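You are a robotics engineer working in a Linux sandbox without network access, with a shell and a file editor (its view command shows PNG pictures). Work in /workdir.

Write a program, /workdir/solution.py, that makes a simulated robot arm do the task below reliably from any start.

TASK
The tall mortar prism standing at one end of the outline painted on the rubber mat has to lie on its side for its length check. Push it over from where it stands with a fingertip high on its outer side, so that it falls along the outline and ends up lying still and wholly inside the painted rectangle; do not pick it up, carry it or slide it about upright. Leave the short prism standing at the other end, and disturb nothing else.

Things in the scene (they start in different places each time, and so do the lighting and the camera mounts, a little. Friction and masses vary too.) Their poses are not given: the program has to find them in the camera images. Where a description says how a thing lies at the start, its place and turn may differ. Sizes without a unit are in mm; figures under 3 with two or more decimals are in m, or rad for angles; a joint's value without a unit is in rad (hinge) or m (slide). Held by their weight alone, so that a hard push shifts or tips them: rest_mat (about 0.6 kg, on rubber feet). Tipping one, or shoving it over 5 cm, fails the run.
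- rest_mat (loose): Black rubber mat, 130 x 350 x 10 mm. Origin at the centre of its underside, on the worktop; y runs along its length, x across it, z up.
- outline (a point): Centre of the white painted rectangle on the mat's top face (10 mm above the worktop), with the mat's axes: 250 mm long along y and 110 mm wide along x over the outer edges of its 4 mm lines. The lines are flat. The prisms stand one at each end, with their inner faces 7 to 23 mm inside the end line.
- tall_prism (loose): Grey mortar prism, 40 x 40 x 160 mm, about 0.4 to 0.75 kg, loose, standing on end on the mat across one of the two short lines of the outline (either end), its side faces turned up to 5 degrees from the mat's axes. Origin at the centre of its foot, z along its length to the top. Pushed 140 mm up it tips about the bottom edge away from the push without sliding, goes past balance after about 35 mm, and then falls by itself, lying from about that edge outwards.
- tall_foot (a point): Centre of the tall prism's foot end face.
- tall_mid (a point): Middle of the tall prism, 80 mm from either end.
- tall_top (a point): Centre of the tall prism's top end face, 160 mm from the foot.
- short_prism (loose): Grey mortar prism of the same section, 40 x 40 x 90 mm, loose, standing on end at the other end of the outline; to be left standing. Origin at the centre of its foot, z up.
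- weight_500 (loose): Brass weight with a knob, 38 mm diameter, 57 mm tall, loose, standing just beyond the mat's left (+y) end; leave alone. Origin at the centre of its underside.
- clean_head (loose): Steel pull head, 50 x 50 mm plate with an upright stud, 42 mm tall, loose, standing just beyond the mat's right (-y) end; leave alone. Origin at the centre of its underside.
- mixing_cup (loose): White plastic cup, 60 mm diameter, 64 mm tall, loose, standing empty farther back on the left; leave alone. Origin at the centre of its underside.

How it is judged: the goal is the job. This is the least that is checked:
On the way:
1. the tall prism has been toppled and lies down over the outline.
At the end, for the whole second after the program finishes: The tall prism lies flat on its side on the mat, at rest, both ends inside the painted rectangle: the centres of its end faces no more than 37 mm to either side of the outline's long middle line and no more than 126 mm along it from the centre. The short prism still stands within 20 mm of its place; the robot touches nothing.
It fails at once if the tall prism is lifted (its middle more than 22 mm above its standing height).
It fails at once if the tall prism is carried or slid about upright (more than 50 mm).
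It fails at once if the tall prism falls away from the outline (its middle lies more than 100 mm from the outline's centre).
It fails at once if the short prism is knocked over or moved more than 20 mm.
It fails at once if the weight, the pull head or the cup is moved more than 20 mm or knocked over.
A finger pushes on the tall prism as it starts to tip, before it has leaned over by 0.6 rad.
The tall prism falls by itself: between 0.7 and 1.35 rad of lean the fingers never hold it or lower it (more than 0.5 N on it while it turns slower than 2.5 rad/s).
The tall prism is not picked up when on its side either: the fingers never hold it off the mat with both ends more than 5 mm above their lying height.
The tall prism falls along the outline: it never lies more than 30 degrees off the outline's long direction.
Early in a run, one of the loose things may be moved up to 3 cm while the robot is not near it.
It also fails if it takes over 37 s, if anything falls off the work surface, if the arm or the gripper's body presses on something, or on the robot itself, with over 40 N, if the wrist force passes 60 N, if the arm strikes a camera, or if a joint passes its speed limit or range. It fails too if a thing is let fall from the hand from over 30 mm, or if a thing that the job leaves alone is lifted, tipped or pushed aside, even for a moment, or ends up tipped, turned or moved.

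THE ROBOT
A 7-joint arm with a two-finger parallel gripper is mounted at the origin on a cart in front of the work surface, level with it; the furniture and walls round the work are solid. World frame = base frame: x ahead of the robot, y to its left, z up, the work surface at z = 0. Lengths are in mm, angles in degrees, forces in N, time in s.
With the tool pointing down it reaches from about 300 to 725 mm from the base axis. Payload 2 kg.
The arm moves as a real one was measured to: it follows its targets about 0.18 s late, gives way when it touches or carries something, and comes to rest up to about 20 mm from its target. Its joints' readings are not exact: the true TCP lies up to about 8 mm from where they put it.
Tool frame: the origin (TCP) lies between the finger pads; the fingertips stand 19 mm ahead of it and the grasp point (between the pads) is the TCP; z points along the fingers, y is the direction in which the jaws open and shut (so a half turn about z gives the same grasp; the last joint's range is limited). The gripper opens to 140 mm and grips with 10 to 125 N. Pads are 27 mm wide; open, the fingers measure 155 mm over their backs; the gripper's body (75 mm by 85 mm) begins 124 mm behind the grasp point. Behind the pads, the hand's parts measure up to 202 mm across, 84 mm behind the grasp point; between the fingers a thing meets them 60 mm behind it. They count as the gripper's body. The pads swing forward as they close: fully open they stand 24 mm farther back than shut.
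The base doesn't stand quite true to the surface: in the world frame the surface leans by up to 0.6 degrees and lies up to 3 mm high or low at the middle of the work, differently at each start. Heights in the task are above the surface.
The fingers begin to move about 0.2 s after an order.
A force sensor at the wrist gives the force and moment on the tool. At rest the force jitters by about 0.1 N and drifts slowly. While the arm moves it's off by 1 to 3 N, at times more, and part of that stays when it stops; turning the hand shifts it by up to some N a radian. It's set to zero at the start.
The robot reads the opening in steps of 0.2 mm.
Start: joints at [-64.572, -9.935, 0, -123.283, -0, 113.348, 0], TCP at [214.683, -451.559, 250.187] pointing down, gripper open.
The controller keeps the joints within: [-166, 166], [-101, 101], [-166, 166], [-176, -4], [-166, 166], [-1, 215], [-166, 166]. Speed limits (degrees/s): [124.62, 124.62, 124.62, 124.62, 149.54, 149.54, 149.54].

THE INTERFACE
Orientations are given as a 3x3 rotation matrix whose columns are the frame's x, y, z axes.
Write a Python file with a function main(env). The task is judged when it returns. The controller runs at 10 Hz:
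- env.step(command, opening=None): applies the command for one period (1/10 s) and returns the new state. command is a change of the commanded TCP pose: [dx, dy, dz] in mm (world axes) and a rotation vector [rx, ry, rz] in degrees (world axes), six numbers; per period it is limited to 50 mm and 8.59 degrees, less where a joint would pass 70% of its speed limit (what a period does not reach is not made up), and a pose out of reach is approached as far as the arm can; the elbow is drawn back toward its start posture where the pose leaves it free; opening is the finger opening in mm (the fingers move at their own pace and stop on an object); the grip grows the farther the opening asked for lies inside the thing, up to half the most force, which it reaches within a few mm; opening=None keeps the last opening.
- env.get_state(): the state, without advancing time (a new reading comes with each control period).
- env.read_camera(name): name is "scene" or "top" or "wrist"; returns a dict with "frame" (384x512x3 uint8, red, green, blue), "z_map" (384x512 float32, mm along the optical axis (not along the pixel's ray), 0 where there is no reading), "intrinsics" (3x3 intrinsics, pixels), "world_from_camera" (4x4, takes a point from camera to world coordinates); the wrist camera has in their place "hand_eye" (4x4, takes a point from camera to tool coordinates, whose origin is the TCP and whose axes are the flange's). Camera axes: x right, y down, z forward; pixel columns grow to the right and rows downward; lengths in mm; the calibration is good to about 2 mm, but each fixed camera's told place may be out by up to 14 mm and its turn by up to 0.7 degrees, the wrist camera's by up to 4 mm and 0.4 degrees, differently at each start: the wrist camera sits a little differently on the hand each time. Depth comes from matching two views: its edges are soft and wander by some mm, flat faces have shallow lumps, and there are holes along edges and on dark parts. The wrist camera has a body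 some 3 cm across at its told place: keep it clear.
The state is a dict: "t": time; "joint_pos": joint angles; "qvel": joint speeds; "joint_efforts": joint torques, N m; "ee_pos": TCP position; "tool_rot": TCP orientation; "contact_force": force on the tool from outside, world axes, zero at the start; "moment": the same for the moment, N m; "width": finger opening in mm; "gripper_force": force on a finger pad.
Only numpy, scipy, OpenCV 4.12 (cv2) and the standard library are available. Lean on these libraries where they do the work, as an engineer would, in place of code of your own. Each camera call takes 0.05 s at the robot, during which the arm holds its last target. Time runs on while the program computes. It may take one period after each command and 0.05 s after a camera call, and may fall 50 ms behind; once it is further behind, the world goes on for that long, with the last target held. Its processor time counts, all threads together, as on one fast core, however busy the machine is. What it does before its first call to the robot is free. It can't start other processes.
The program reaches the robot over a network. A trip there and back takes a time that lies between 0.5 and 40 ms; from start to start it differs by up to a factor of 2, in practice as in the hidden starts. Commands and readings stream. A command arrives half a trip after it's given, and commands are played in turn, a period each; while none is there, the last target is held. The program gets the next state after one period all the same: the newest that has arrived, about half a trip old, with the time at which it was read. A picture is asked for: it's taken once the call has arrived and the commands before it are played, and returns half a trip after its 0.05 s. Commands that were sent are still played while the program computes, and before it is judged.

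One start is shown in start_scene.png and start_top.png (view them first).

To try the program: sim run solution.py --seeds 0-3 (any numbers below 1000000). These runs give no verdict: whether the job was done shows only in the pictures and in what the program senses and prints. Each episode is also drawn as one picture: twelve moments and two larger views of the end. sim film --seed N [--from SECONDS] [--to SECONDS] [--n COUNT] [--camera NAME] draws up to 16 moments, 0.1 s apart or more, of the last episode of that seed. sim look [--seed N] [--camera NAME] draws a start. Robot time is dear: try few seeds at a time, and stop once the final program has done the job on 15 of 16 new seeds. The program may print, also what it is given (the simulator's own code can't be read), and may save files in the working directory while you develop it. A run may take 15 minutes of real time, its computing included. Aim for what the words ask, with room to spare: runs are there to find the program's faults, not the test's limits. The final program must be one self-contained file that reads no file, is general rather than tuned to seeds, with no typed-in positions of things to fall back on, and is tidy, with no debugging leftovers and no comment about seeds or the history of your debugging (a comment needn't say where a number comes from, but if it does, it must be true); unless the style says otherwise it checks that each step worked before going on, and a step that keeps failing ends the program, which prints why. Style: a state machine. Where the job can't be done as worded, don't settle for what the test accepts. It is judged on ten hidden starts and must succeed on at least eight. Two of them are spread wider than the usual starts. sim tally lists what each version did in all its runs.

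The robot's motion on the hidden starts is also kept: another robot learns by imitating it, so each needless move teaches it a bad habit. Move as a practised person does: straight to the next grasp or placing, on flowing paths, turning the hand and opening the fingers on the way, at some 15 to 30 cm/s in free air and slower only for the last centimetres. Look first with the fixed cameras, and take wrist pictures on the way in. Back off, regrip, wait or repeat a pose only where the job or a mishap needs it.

View /workdir/start_scene.png

View /workdir/start_top.png

```bash
cd /workdir; ls -la; sim --help; sim run --help; sim look --help; sim film --help; python3 -V; nproc
```

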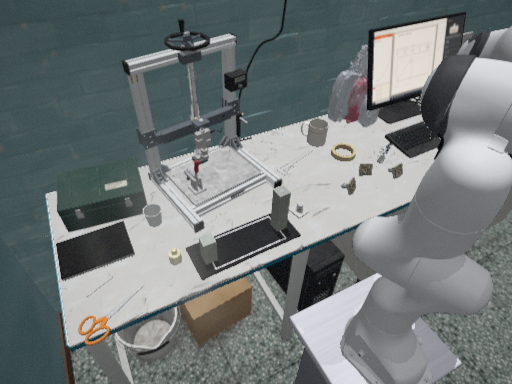

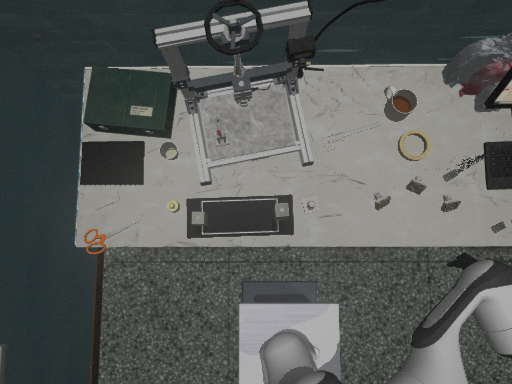

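```text
total 648
drwxr-xr-x  3 agent agent   4096 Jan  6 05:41 .
drwxr-xr-x 23 root  root    4096 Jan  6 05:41 ..
drwxr-xr-x  2 agent agent   4096 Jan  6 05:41 pics
-rw-r--r--  1 agent agent 327428 Jan  1  1970 start_scene.png
-rw-r--r--  1 agent agent 320897 Jan  1  1970 start_top.png
usage: sim [-h] {run,look,film,tally} ...

positional arguments:
  {run,look,film,tally}

options:
  -h, --help            show this help message and exit
usage: sim run [-h] [--seeds SEEDS] [--film] program

positional arguments:
  program

options:
  -h, --help     show this help message and exit
  --seeds SEEDS
  --film
usage: sim look [-h] [--seed SEED] [--camera CAMERA]

options:
  -h, --help       show this help message and exit
  --seed SEED
  --camera CAMERA
usage: sim film [-h] [--seed SEED] [--from START] [--to STOP] [--n N]
                [--camera CAMERA]

options:
  -h, --help       show this help message and exit
  --seed SEED
  --from START
  --to STOP
  --n N
  --camera CAMERA
Python 3.13.15
4
```

```bash
cd /workdir; mkdir -p data; cat > probe.py <<'E'
import numpy as np, pickle, os, glob
def main(env):
    d={'s':env.get_state()}
    for n in ('scene','top','wrist'):
        d[n]=env.read_camera(n)
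    k=len(glob.glob('/workdir/data/p*.pkl'))
    key=int(abs(d['top']['world_from_camera'][0,3])*1000)
    pickle.dump(d,open(f'/workdir/data/p{key}.pkl','wb'))
    np.set_printoptions(precision=3,suppress=True)
    print(key, d['s'])
    for n in ('scene','top','wrist'):
        print(n,{k:v for k,v in d[n].items() if k not in('frame','z_map')})
E
sim run probe.py --seeds 0-5 | head -150; ls data pics
```

```text
seed 0: ran (1.52 s)
  peaks (forces smoothed over 0.04 s; joint_speed as a share of its limit): {'wrist_N': 0.06, 'joint_speed': 0.0}
  printed:
    355175 {'t': 0.0, 'joint_pos': array([ -64.572,   -9.87 ,    0.   , -123.409,   -0.   ,  113.344,
              0.   ]), 'qvel': array([-0.081, -0.017, -0.047,  0.015,  0.041,  0.111,  0.024]), 'joint_efforts': array([ -0.069, -25.832,  -0.241,  24.321,   0.652,   2.688,  -0.049]), 'ee_pos': array([ 214.248, -450.643,  248.577]), 'tool_rot': array([[ 0.429, -0.903, -0.001],
           [-0.903, -0.429,  0.003],
           [-0.003,  0.   , -1.   ]]), 'contact_force': array([0., 0., 0.]), 'moment': array([-0.003, -0.002, -0.005]), 'gripper_force': 0.0, 'width': 140.067}
    scene {'intrinsics': array([[354.691,   0.   , 251.352],
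           [  0.   , 354.691, 192.985],
           [  0.   ,   0.   ,   1.   ]]), 'world_from_camera': array([[  -0.5  ,   -0.601,    0.624, -189.295],
           [  -0.866,    0.37 ,   -0.337,  454.849],
           [  -0.028,   -0.708,   -0.705,  893.806],
           [   0.   ,    0.   ,    0.   ,    1.   ]])}
    top {'intrinsics': array([[433.363,   0.   , 252.4  ],
           [  0.   , 433.363, 187.43 ],
           [  0.   ,   0.   ,   1.   ]]), 'world_from_camera': array([[  -0.003,   -0.991,    0.136,  355.176],
           [  -1.   ,    0.004,    0.004,  115.131],
           [  -0.004,   -0.136,   -0.991, 1429.494],
           [   0.   ,    0.   ,    0.   ,    1.   ]])}
    wrist {'intrinsics': array([[413.963,   0.   , 246.949],
           [  0.   , 413.963, 194.649],
           [  0.   ,   0.   ,   1.   ]]), 'hand_eye': array([[  -0.   ,    0.978,    0.208,  -68.077],
           [  -1.   ,   -0.   ,   -0.   ,   19.87 ],
           [  -0.   ,   -0.208,    0.978, -205.862],
           [   0.   ,    0.   ,    0.   ,    1.   ]])}
seed 1: ran (1.5 s)
  peaks (forces smoothed over 0.04 s; joint_speed as a share of its limit): {'wrist_N': 0.04, 'joint_speed': 0.0}
  printed:
    356537 {'t': 0.0, 'joint_pos': array([ -64.572,   -9.87 ,    0.   , -123.409,    0.   ,  113.344,
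             -0.   ]), 'qvel': array([-0.062,  0.047,  0.058,  0.081,  0.044,  0.049, -0.   ]), 'joint_efforts': array([  0.191, -25.88 ,   0.066,  24.322,   0.671,   2.687,  -0.05 ]), 'ee_pos': array([ 214.248, -450.643,  248.576]), 'tool_rot': array([[ 0.429, -0.903, -0.001],
           [-0.903, -0.429,  0.003],
           [-0.003, -0.   , -1.   ]]), 'contact_force': array([0., 0., 0.]), 'moment': array([ 0.005, -0.011,  0.003]), 'gripper_force': 0.0, 'width': 140.067}
    scene {'intrinsics': array([[354.691,   0.   , 251.352],
           [  0.   , 354.691, 192.985],
           [  0.   ,   0.   ,   1.   ]]), 'world_from_camera': array([[  -0.456,   -0.622,    0.637, -162.477],
           [  -0.89 ,    0.322,   -0.323,  481.025],
           [  -0.004,   -0.714,   -0.7  ,  889.401],
           [   0.   ,    0.   ,    0.   ,    1.   ]])}
    top {'intrinsics': array([[433.363,   0.   , 252.4  ],
           [  0.   , 433.363, 187.43 ],
           [  0.   ,   0.   ,   1.   ]]), 'world_from_camera': array([[  -0.019,   -0.994,    0.105,  356.538],
           [  -1.   ,    0.019,   -0.002,  116.192],
           [  -0.   ,   -0.105,   -0.995, 1417.149],
           [   0.   ,    0.   ,    0.   ,    1.   ]])}
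    wrist {'intrinsics': array([[413.963,   0.   , 246.949],
           [  0.   , 413.963, 194.649],
           [  0.   ,   0.   ,   1.   ]]), 'hand_eye': array([[  -0.   ,    0.978,    0.208,  -68.077],
           [  -1.   ,   -0.   ,   -0.   ,   19.866],
           [  -0.   ,   -0.208,    0.978, -205.863],
           [   0.   ,    0.   ,    0.   ,    1.   ]])}
seed 2: ran (1.49 s)
  peaks (forces smoothed over 0.04 s; joint_speed as a share of its limit): {'wrist_N': 0.07, 'joint_speed': 0.0}
  printed:
    335538 {'t': 0.0, 'joint_pos': array([ -64.572,   -9.87 ,    0.   , -123.409,   -0.   ,  113.345,
              0.   ]), 'qvel': array([ 0.04 ,  0.033,  0.039, -0.046,  0.04 ,  0.015, -0.014]), 'joint_efforts': array([ -0.13 , -25.819,  -0.323,  24.322,   0.652,   2.69 ,  -0.061]), 'ee_pos': array([ 214.25 , -450.644,  248.577]), 'tool_rot': array([[ 0.429, -0.903, -0.001],
           [-0.903, -0.429,  0.003],
           [-0.003,  0.   , -1.   ]]), 'contact_force': array([0., 0., 0.]), 'moment': array([ 0.001,  0.006, -0.003]), 'gripper_force': 0.0, 'width': 140.067}
    scene {'intrinsics': array([[354.691,   0.   , 251.352],
           [  0.   , 354.691, 192.985],
           [  0.   ,   0.   ,   1.   ]]), 'world_from_camera': array([[  -0.466,   -0.617,    0.633, -198.247],
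           [  -0.884,    0.336,   -0.324,  459.789],
           [  -0.012,   -0.712,   -0.703,  890.328],
           [   0.   ,    0.   ,    0.   ,    1.   ]])}
    top {'intrinsics': array([[433.363,   0.   , 252.4  ],
           [  0.   , 433.363, 187.43 ],
           [  0.   ,   0.   ,   1.   ]]), 'world_from_camera': array([[  -0.03 ,   -0.99 ,    0.138,  335.539],
           [  -0.999,    0.032,    0.012,   93.984],
           [  -0.016,   -0.138,   -0.99 , 1452.723],
           [   0.   ,    0.   ,    0.   ,    1.   ]])}
    wrist {'intrinsics': array([[413.963,   0.   , 246.949],
           [  0.   , 413.963, 194.649],
           [  0.   ,   0.   ,   1.   ]]), 'hand_eye': array([[  -0.   ,    0.978,    0.208,  -68.076],
           [  -1.   ,   -0.   ,   -0.   ,   19.856],
           [  -0.   ,   -0.208,    0.978, -205.867],
           [   0.   ,    0.   ,    0.   ,    1.   ]])}
seed 3: ran (1.5 s)
  peaks (forces smoothed over 0.04 s; joint_speed as a share of its limit): {'wrist_N': 0.06, 'joint_speed': 0.0}
  printed:
    338071 {'t': 0.0, 'joint_pos': array([ -64.572,   -9.87 ,    0.001, -123.409,    0.   ,  113.344,
              0.   ]), 'qvel': array([-0.002,  0.005, -0.019, -0.092, -0.009, -0.059,  0.005]), 'joint_efforts': array([ -0.257, -26.022,  -0.482,  24.272,   0.644,   2.68 ,  -0.046]), 'ee_pos': array([ 214.255, -450.64 ,  248.575]), 'tool_rot': array([[ 0.429, -0.903, -0.001],
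           [-0.903, -0.429,  0.003],
           [-0.003,  0.   , -1.   ]]), 'contact_force': array([0., 0., 0.]), 'moment': array([-0.003, -0.004, -0.007]), 'gripper_force': 0.0, 'width': 140.067}
    scene {'intrinsics': array([[354.691,   0.   , 251.352],
           [  0.   , 354.691, 192.985],
           [  0.   ,   0.   ,   1.   ]]), 'world_from_camera': array([[  -0.438,   -0.625,    0.646, -193.359],
           [  -0.899,    0.294,   -0.324,  476.884],
           [   0.013,   -0.723,   -0.691,  886.214],
           [   0.   ,    0.   ,    0.   ,    1.   ]])}
    top {'intrinsics': array([[433.363,   0.   , 252.4  ],
           [  0.   , 433.363, 187.43 ],
           [  0.   ,   0.   ,   1.   ]]), 'world_from_camera': array([[  -0.012,   -0.991,    0.13 ,  338.071],
           [  -1.   ,    0.012,    0.001,   99.979],
           [  -0.003,   -0.13 ,   -0.992, 1442.803],
           [   0.   ,    0.   ,    0.   ,    1.   ]])}
    wrist {'intrinsics': array([[413.963,   0.   , 246.949],
           [  0.   , 413.963, 194.649],
           [  0.   ,   0.   ,   1.   ]]), 'hand_eye': array([[  -0.   ,    0.978,    0.208,  -68.076],
           [  -1.   ,   -0.   ,   -0.   ,   19.866],
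           [  -0.   ,   -0.208,    0.978, -205.862],
           [   0.   ,    0.   ,    0.   ,    1.   ]])}
seed 4: ran (1.49 s)
  peaks (forces smoothed over 0.04 s; joint_speed as a share of its limit): {'wrist_N': 0.06, 'joint_speed': 0.0}
  printed:
    356924 {'t': 0.0, 'joint_pos': array([ -64.572,   -9.869,    0.   , -123.409,    0.   ,  113.344,
             -0.   ]), 'qvel': array([-0.018, -0.046, -0.051,  0.022,  0.026, -0.052, -0.015]), 'joint_efforts': array([  0.153, -25.961,   0.004,  24.3  ,   0.657,   2.693,  -0.064]), 'ee_pos': array([ 214.249, -450.644,  248.576]), 'tool_rot': array([[ 0.429, -0.903, -0.001],
           [-0.903, -0.429,  0.003],
           [-0.003, -0.   , -1.   ]]), 'contact_force': array([0., 0., 0.]), 'moment': array([ 0.013, -0.009,  0.013]), 'gripper_force': 0.0, 'width': 140.067}
    scene {'intrinsics': array([[354.691,   0.   , 251.352],
           [  0.   , 354.691, 192.985],
           [  0.   ,   0.   ,   1.   ]]), 'world_from_camera': array([[  -0.471,   -0.63 ,    0.617, -173.5  ],
           [  -0.882,    0.327,   -0.34 ,  489.449],
           [   0.012,   -0.705,   -0.71 ,  919.264],
           [   0.   ,    0.   ,    0.   ,    1.   ]])}
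    top {'intrinsics': array([[433.363,   0.   , 252.4  ],
           [  0.   , 433.363, 187.43 ],
           [  0.   ,   0.   ,   1.   ]]), 'world_from_camera': array([[  -0.038,   -0.99 ,    0.133,  356.925],
           [  -0.999,    0.037,   -0.01 ,  114.95 ],
           [   0.005,   -0.133,   -0.991, 1412.935],
           [   0.   ,    0.   ,    0.   ,    1.   ]])}
    wrist {'intrinsics': array([[413.963,   0.   , 246.949],
           [  0.   , 413.963, 194.649],
           [  0.   ,   0.   ,   1.   ]]), 'hand_eye': array([[  -0.   ,    0.978,    0.208,  -68.077],
           [  -1.   ,   -0.   ,   -0.   ,   19.867],
           [  -0.   ,   -0.208,    0.978, -205.863],
           [   0.   ,    0.   ,    0.   ,    1.   ]])}
seed 5: ran (1.49 s)
  peaks (forces smoothed over 0.04 s; joint_speed as a share of its limit): {'wrist_N': 0.05, 'joint_speed': 0.0}
  printed:
    325840 {'t': 0.0, 'joint_pos': array([ -64.572,   -9.87 ,    0.   , -123.409,    0.   ,  113.344,
             -0.   ]), 'qvel': array([-0.044, -0.053,  0.008, -0.03 ,  0.036, -0.08 , -0.049]), 'joint_efforts': array([ -0.097, -25.763,  -0.282,  24.32 ,   0.647,   2.693,  -0.044]), 'ee_pos': array([ 214.249, -450.643,  248.576]), 'tool_rot': array([[ 0.429, -0.903, -0.001],
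           [-0.903, -0.429,  0.003],
           [-0.003, -0.   , -1.   ]]), 'contact_force': array([0., 0., 0.]), 'moment': array([-0.001,  0.003,  0.005]), 'gripper_force': 0.0, 'width': 140.067}
    scene {'intrinsics': array([[354.691,   0.   , 251.352],
           [  0.   , 354.691, 192.985],
           [  0.   ,   0.   ,   1.   ]]), 'world_from_camera': array([[  -0.462,   -0.597,    0.655, -178.567],
           [  -0.887,    0.321,   -0.332,  484.903],
           [  -0.012,   -0.735,   -0.678,  889.538],
           [   0.   ,    0.   ,    0.   ,    1.   ]])}
    top {'intrinsics': array([[433.363,   0.   , 252.4  ],
           [  0.   , 433.363, 187.43 ],
           [  0.   ,   0.   ,   1.   ]]), 'world_from_camera': array([[  -0.025,   -0.989,    0.146,  325.841],
           [  -1.   ,    0.026,    0.004,   98.815],
           [  -0.007,   -0.146,   -0.989, 1440.507],
           [   0.   ,    0.   ,    0.   ,    1.   ]])}
    wrist {'intrinsics': array([[413.963,   0.   , 246.949],
           [  0.   , 413.963, 194.649],
           [  0.   ,   0.   ,   1.   ]]), 'hand_eye': array([[  -0.   ,    0.978,    0.208,  -68.076],
           [  -1.   ,   -0.   ,   -0.   ,   19.859],
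           [  -0.   ,   -0.208,    0.978, -205.866],
           [   0.   ,    0.   ,    0.   ,    1.   ]])}
data:
p325840.pkl
p335538.pkl
p338071.pkl
p355175.pkl
p356537.pkl
p356924.pkl

pics:
```

```bash
cd /workdir; cat > viz.py <<'E'
import numpy as np,pickle,glob,cv2
def cloud(c):
    z=c['z_map'];K=c['intrinsics'];v,u=np.indices(z.shape)
    p=np.stack([(u-K[0,2])/K[0,0]*z,(v-K[1,2])/K[1,1]*z,z],-1);T=c['world_from_camera']
    return p@T[:3,:3].T+T[:3,3]
rows=[]
for f in sorted(glob.glob('data/p*.pkl')):
    d=pickle.load(open(f,'rb'));r=[]
    for n,(y0,x0) in (('top',(165,150)),('scene',(175,150))):
        c=d[n];P=cloud(c)
        h=cv2.applyColorMap(np.clip((P[...,2]+20)*255/220,0,255).astype(np.uint8),cv2.COLORMAP_JET);h[c['z_map']==0]=0
        for im in (c['frame'][...,::-1],h):
            r.append(cv2.resize(im[y0:y0+110,x0:x0+190],None,fx=2.5,fy=2.5,interpolation=cv2.INTER_NEAREST))
    rows.append(np.hstack(r))
cv2.imwrite('v.png',np.vstack(rows))
cv2.imwrite('w.png',d['wrist']['frame'][...,::-1])
E
python3 viz.py; ls -R pics .
```

View /workdir/v.png

View /workdir/w.png

```text
.:
data
pics
probe.py
start_scene.png
start_top.png
v.png
viz.py
w.png

./data:
p325840.pkl
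p335538.pkl
p338071.pkl
p355175.pkl
p356537.pkl
p356924.pkl

./pics:

pics:
```

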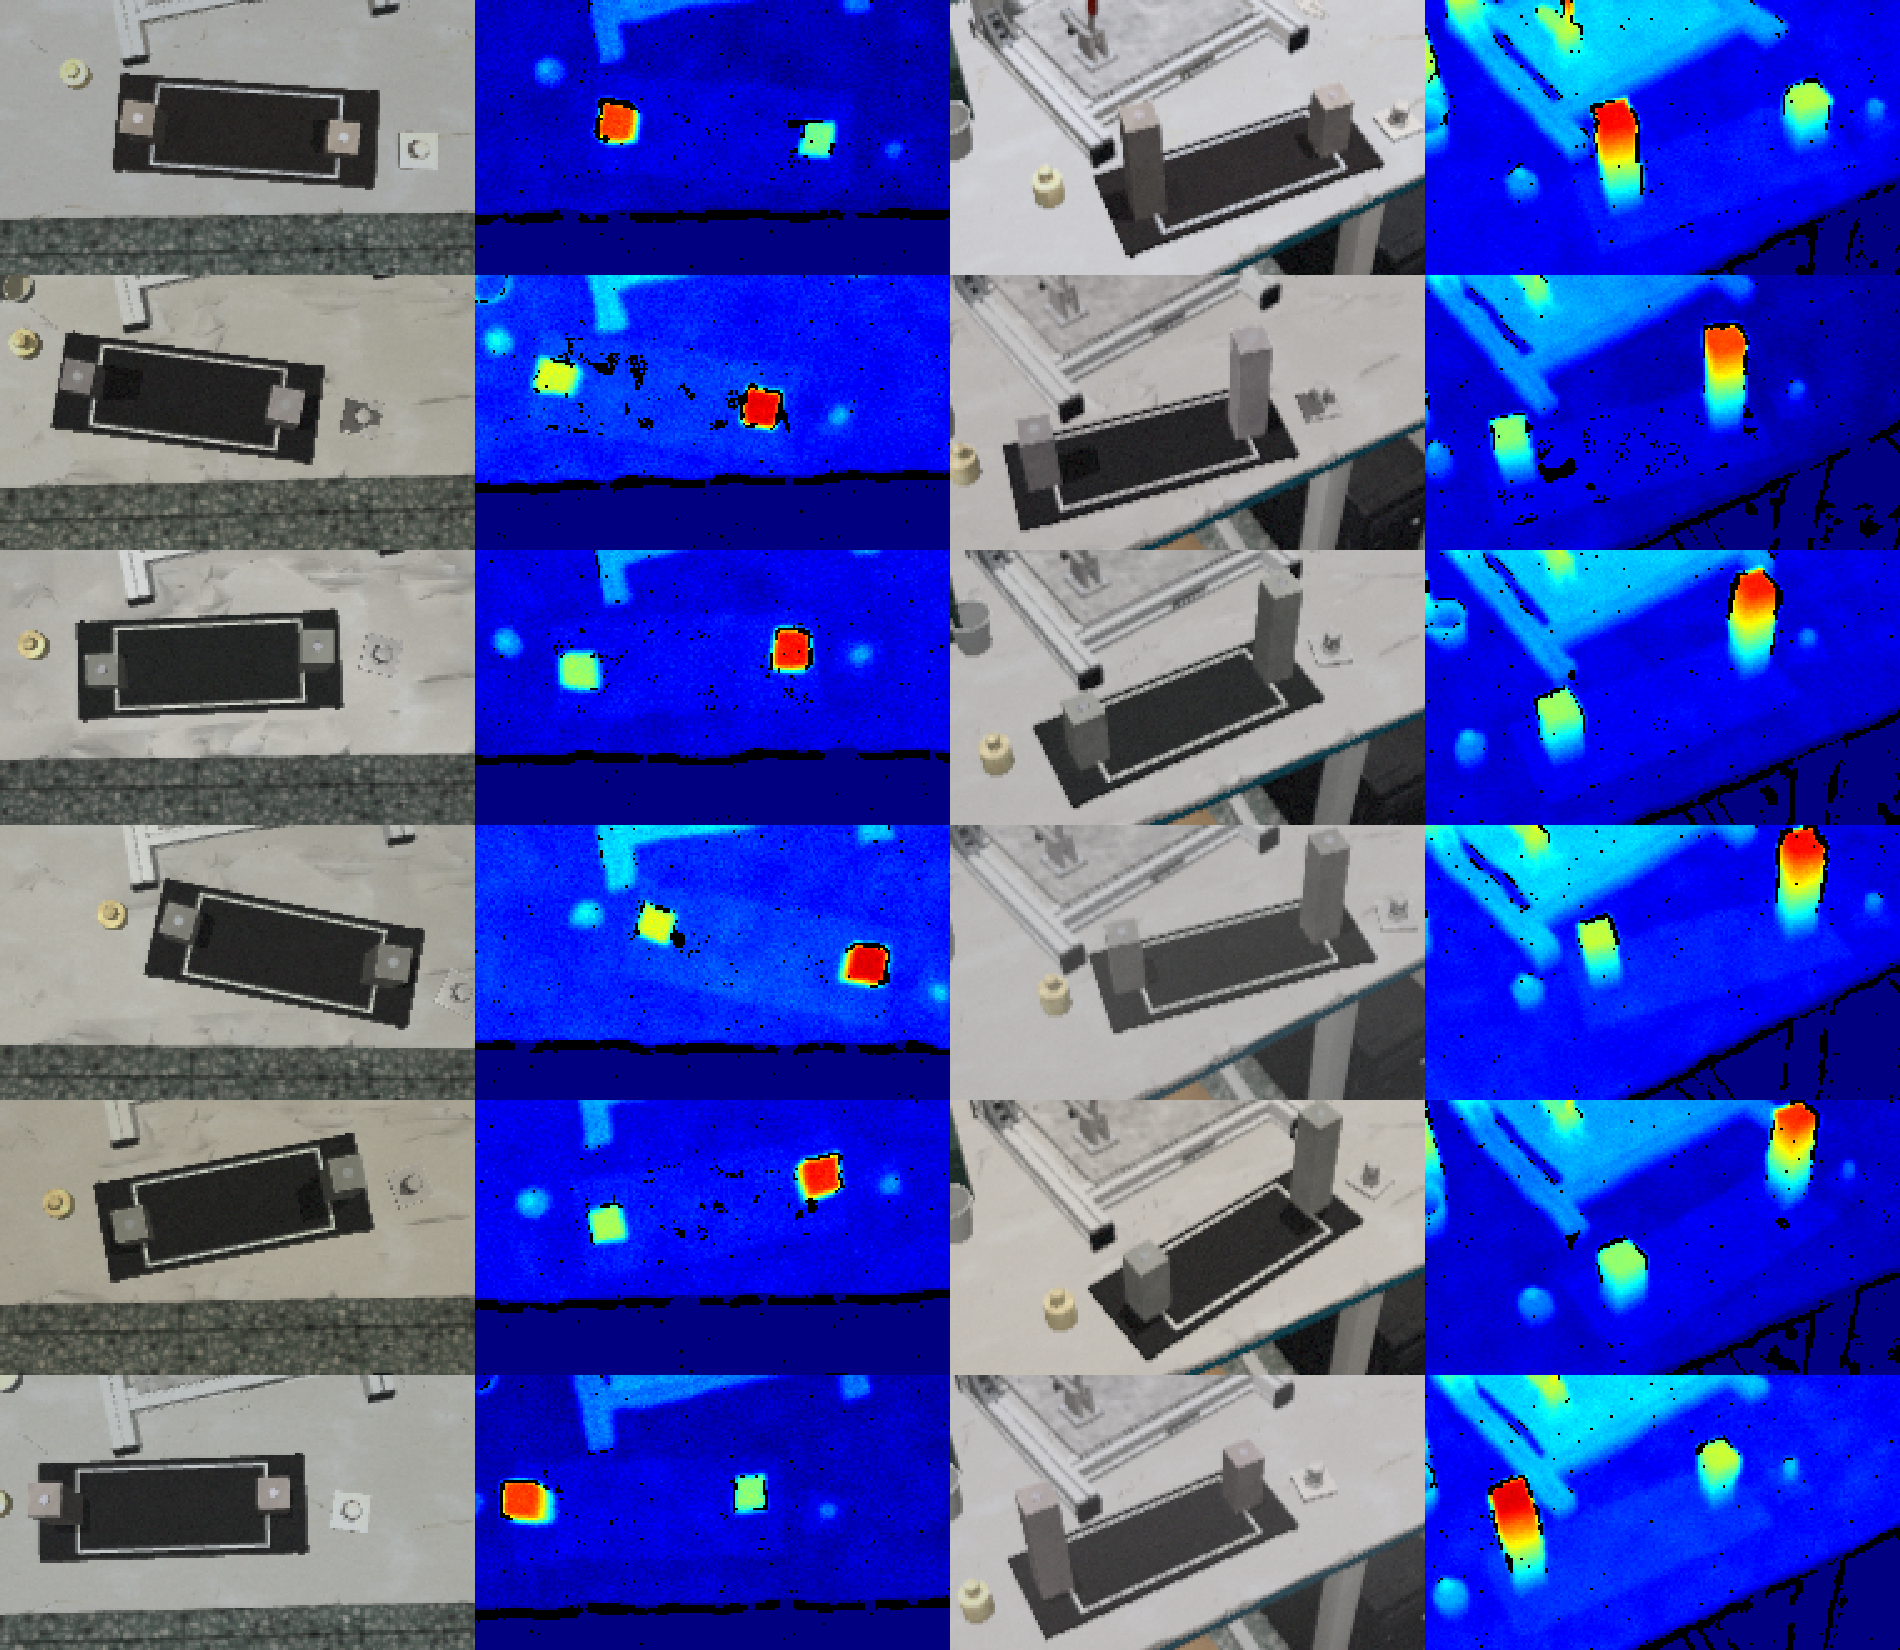

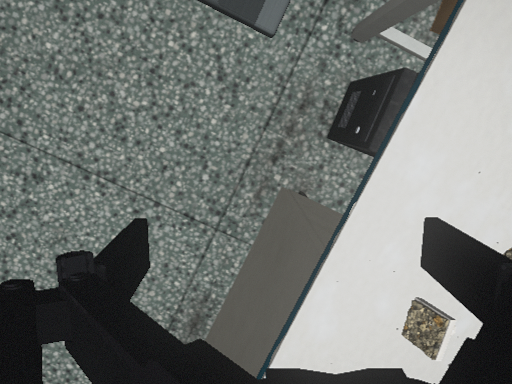

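```bash
cd /workdir; cat > viz2.py <<'E'
import numpy as np,pickle,glob,cv2
from viz import cloud
ims=[]
for f in sorted(glob.glob('data/p*.pkl'))[2:4]:
    d=pickle.load(open(f,'rb'))
    P=np.vstack([cloud(d[n])[d[n]['z_map']>0] for n in('top','scene')])
    H=np.full((200,320),-50.)
    i=((1000-P[:,0])/4).astype(int);j=((640-P[:,1])/4).astype(int)
    m=(i>=0)&(i<200)&(j>=0)&(j<320)
    np.maximum.at(H,(i[m],j[m]),P[m,2])
    h=cv2.resize(cv2.applyColorMap(np.clip((H+50)*255/650,0,255).astype(np.uint8),cv2.COLORMAP_JET),None,fx=4,fy=4,interpolation=0)
    for x in range(200,1001,100): cv2.line(h,(0,1000-x),(1280,1000-x),(128,128,128));cv2.putText(h,str(x),(0,1000-x),0,.5,(255,255,255))
    for y in range(-600,601,100): cv2.line(h,(640-y,0),(640-y,800),(128,128,128));cv2.putText(h,str(y),(640-y,790),0,.5,(255,255,255))
    ims.append(h)
cv2.imwrite('v.png',np.vstack(ims))
E
python3 viz2.py
```

View /workdir/v.png

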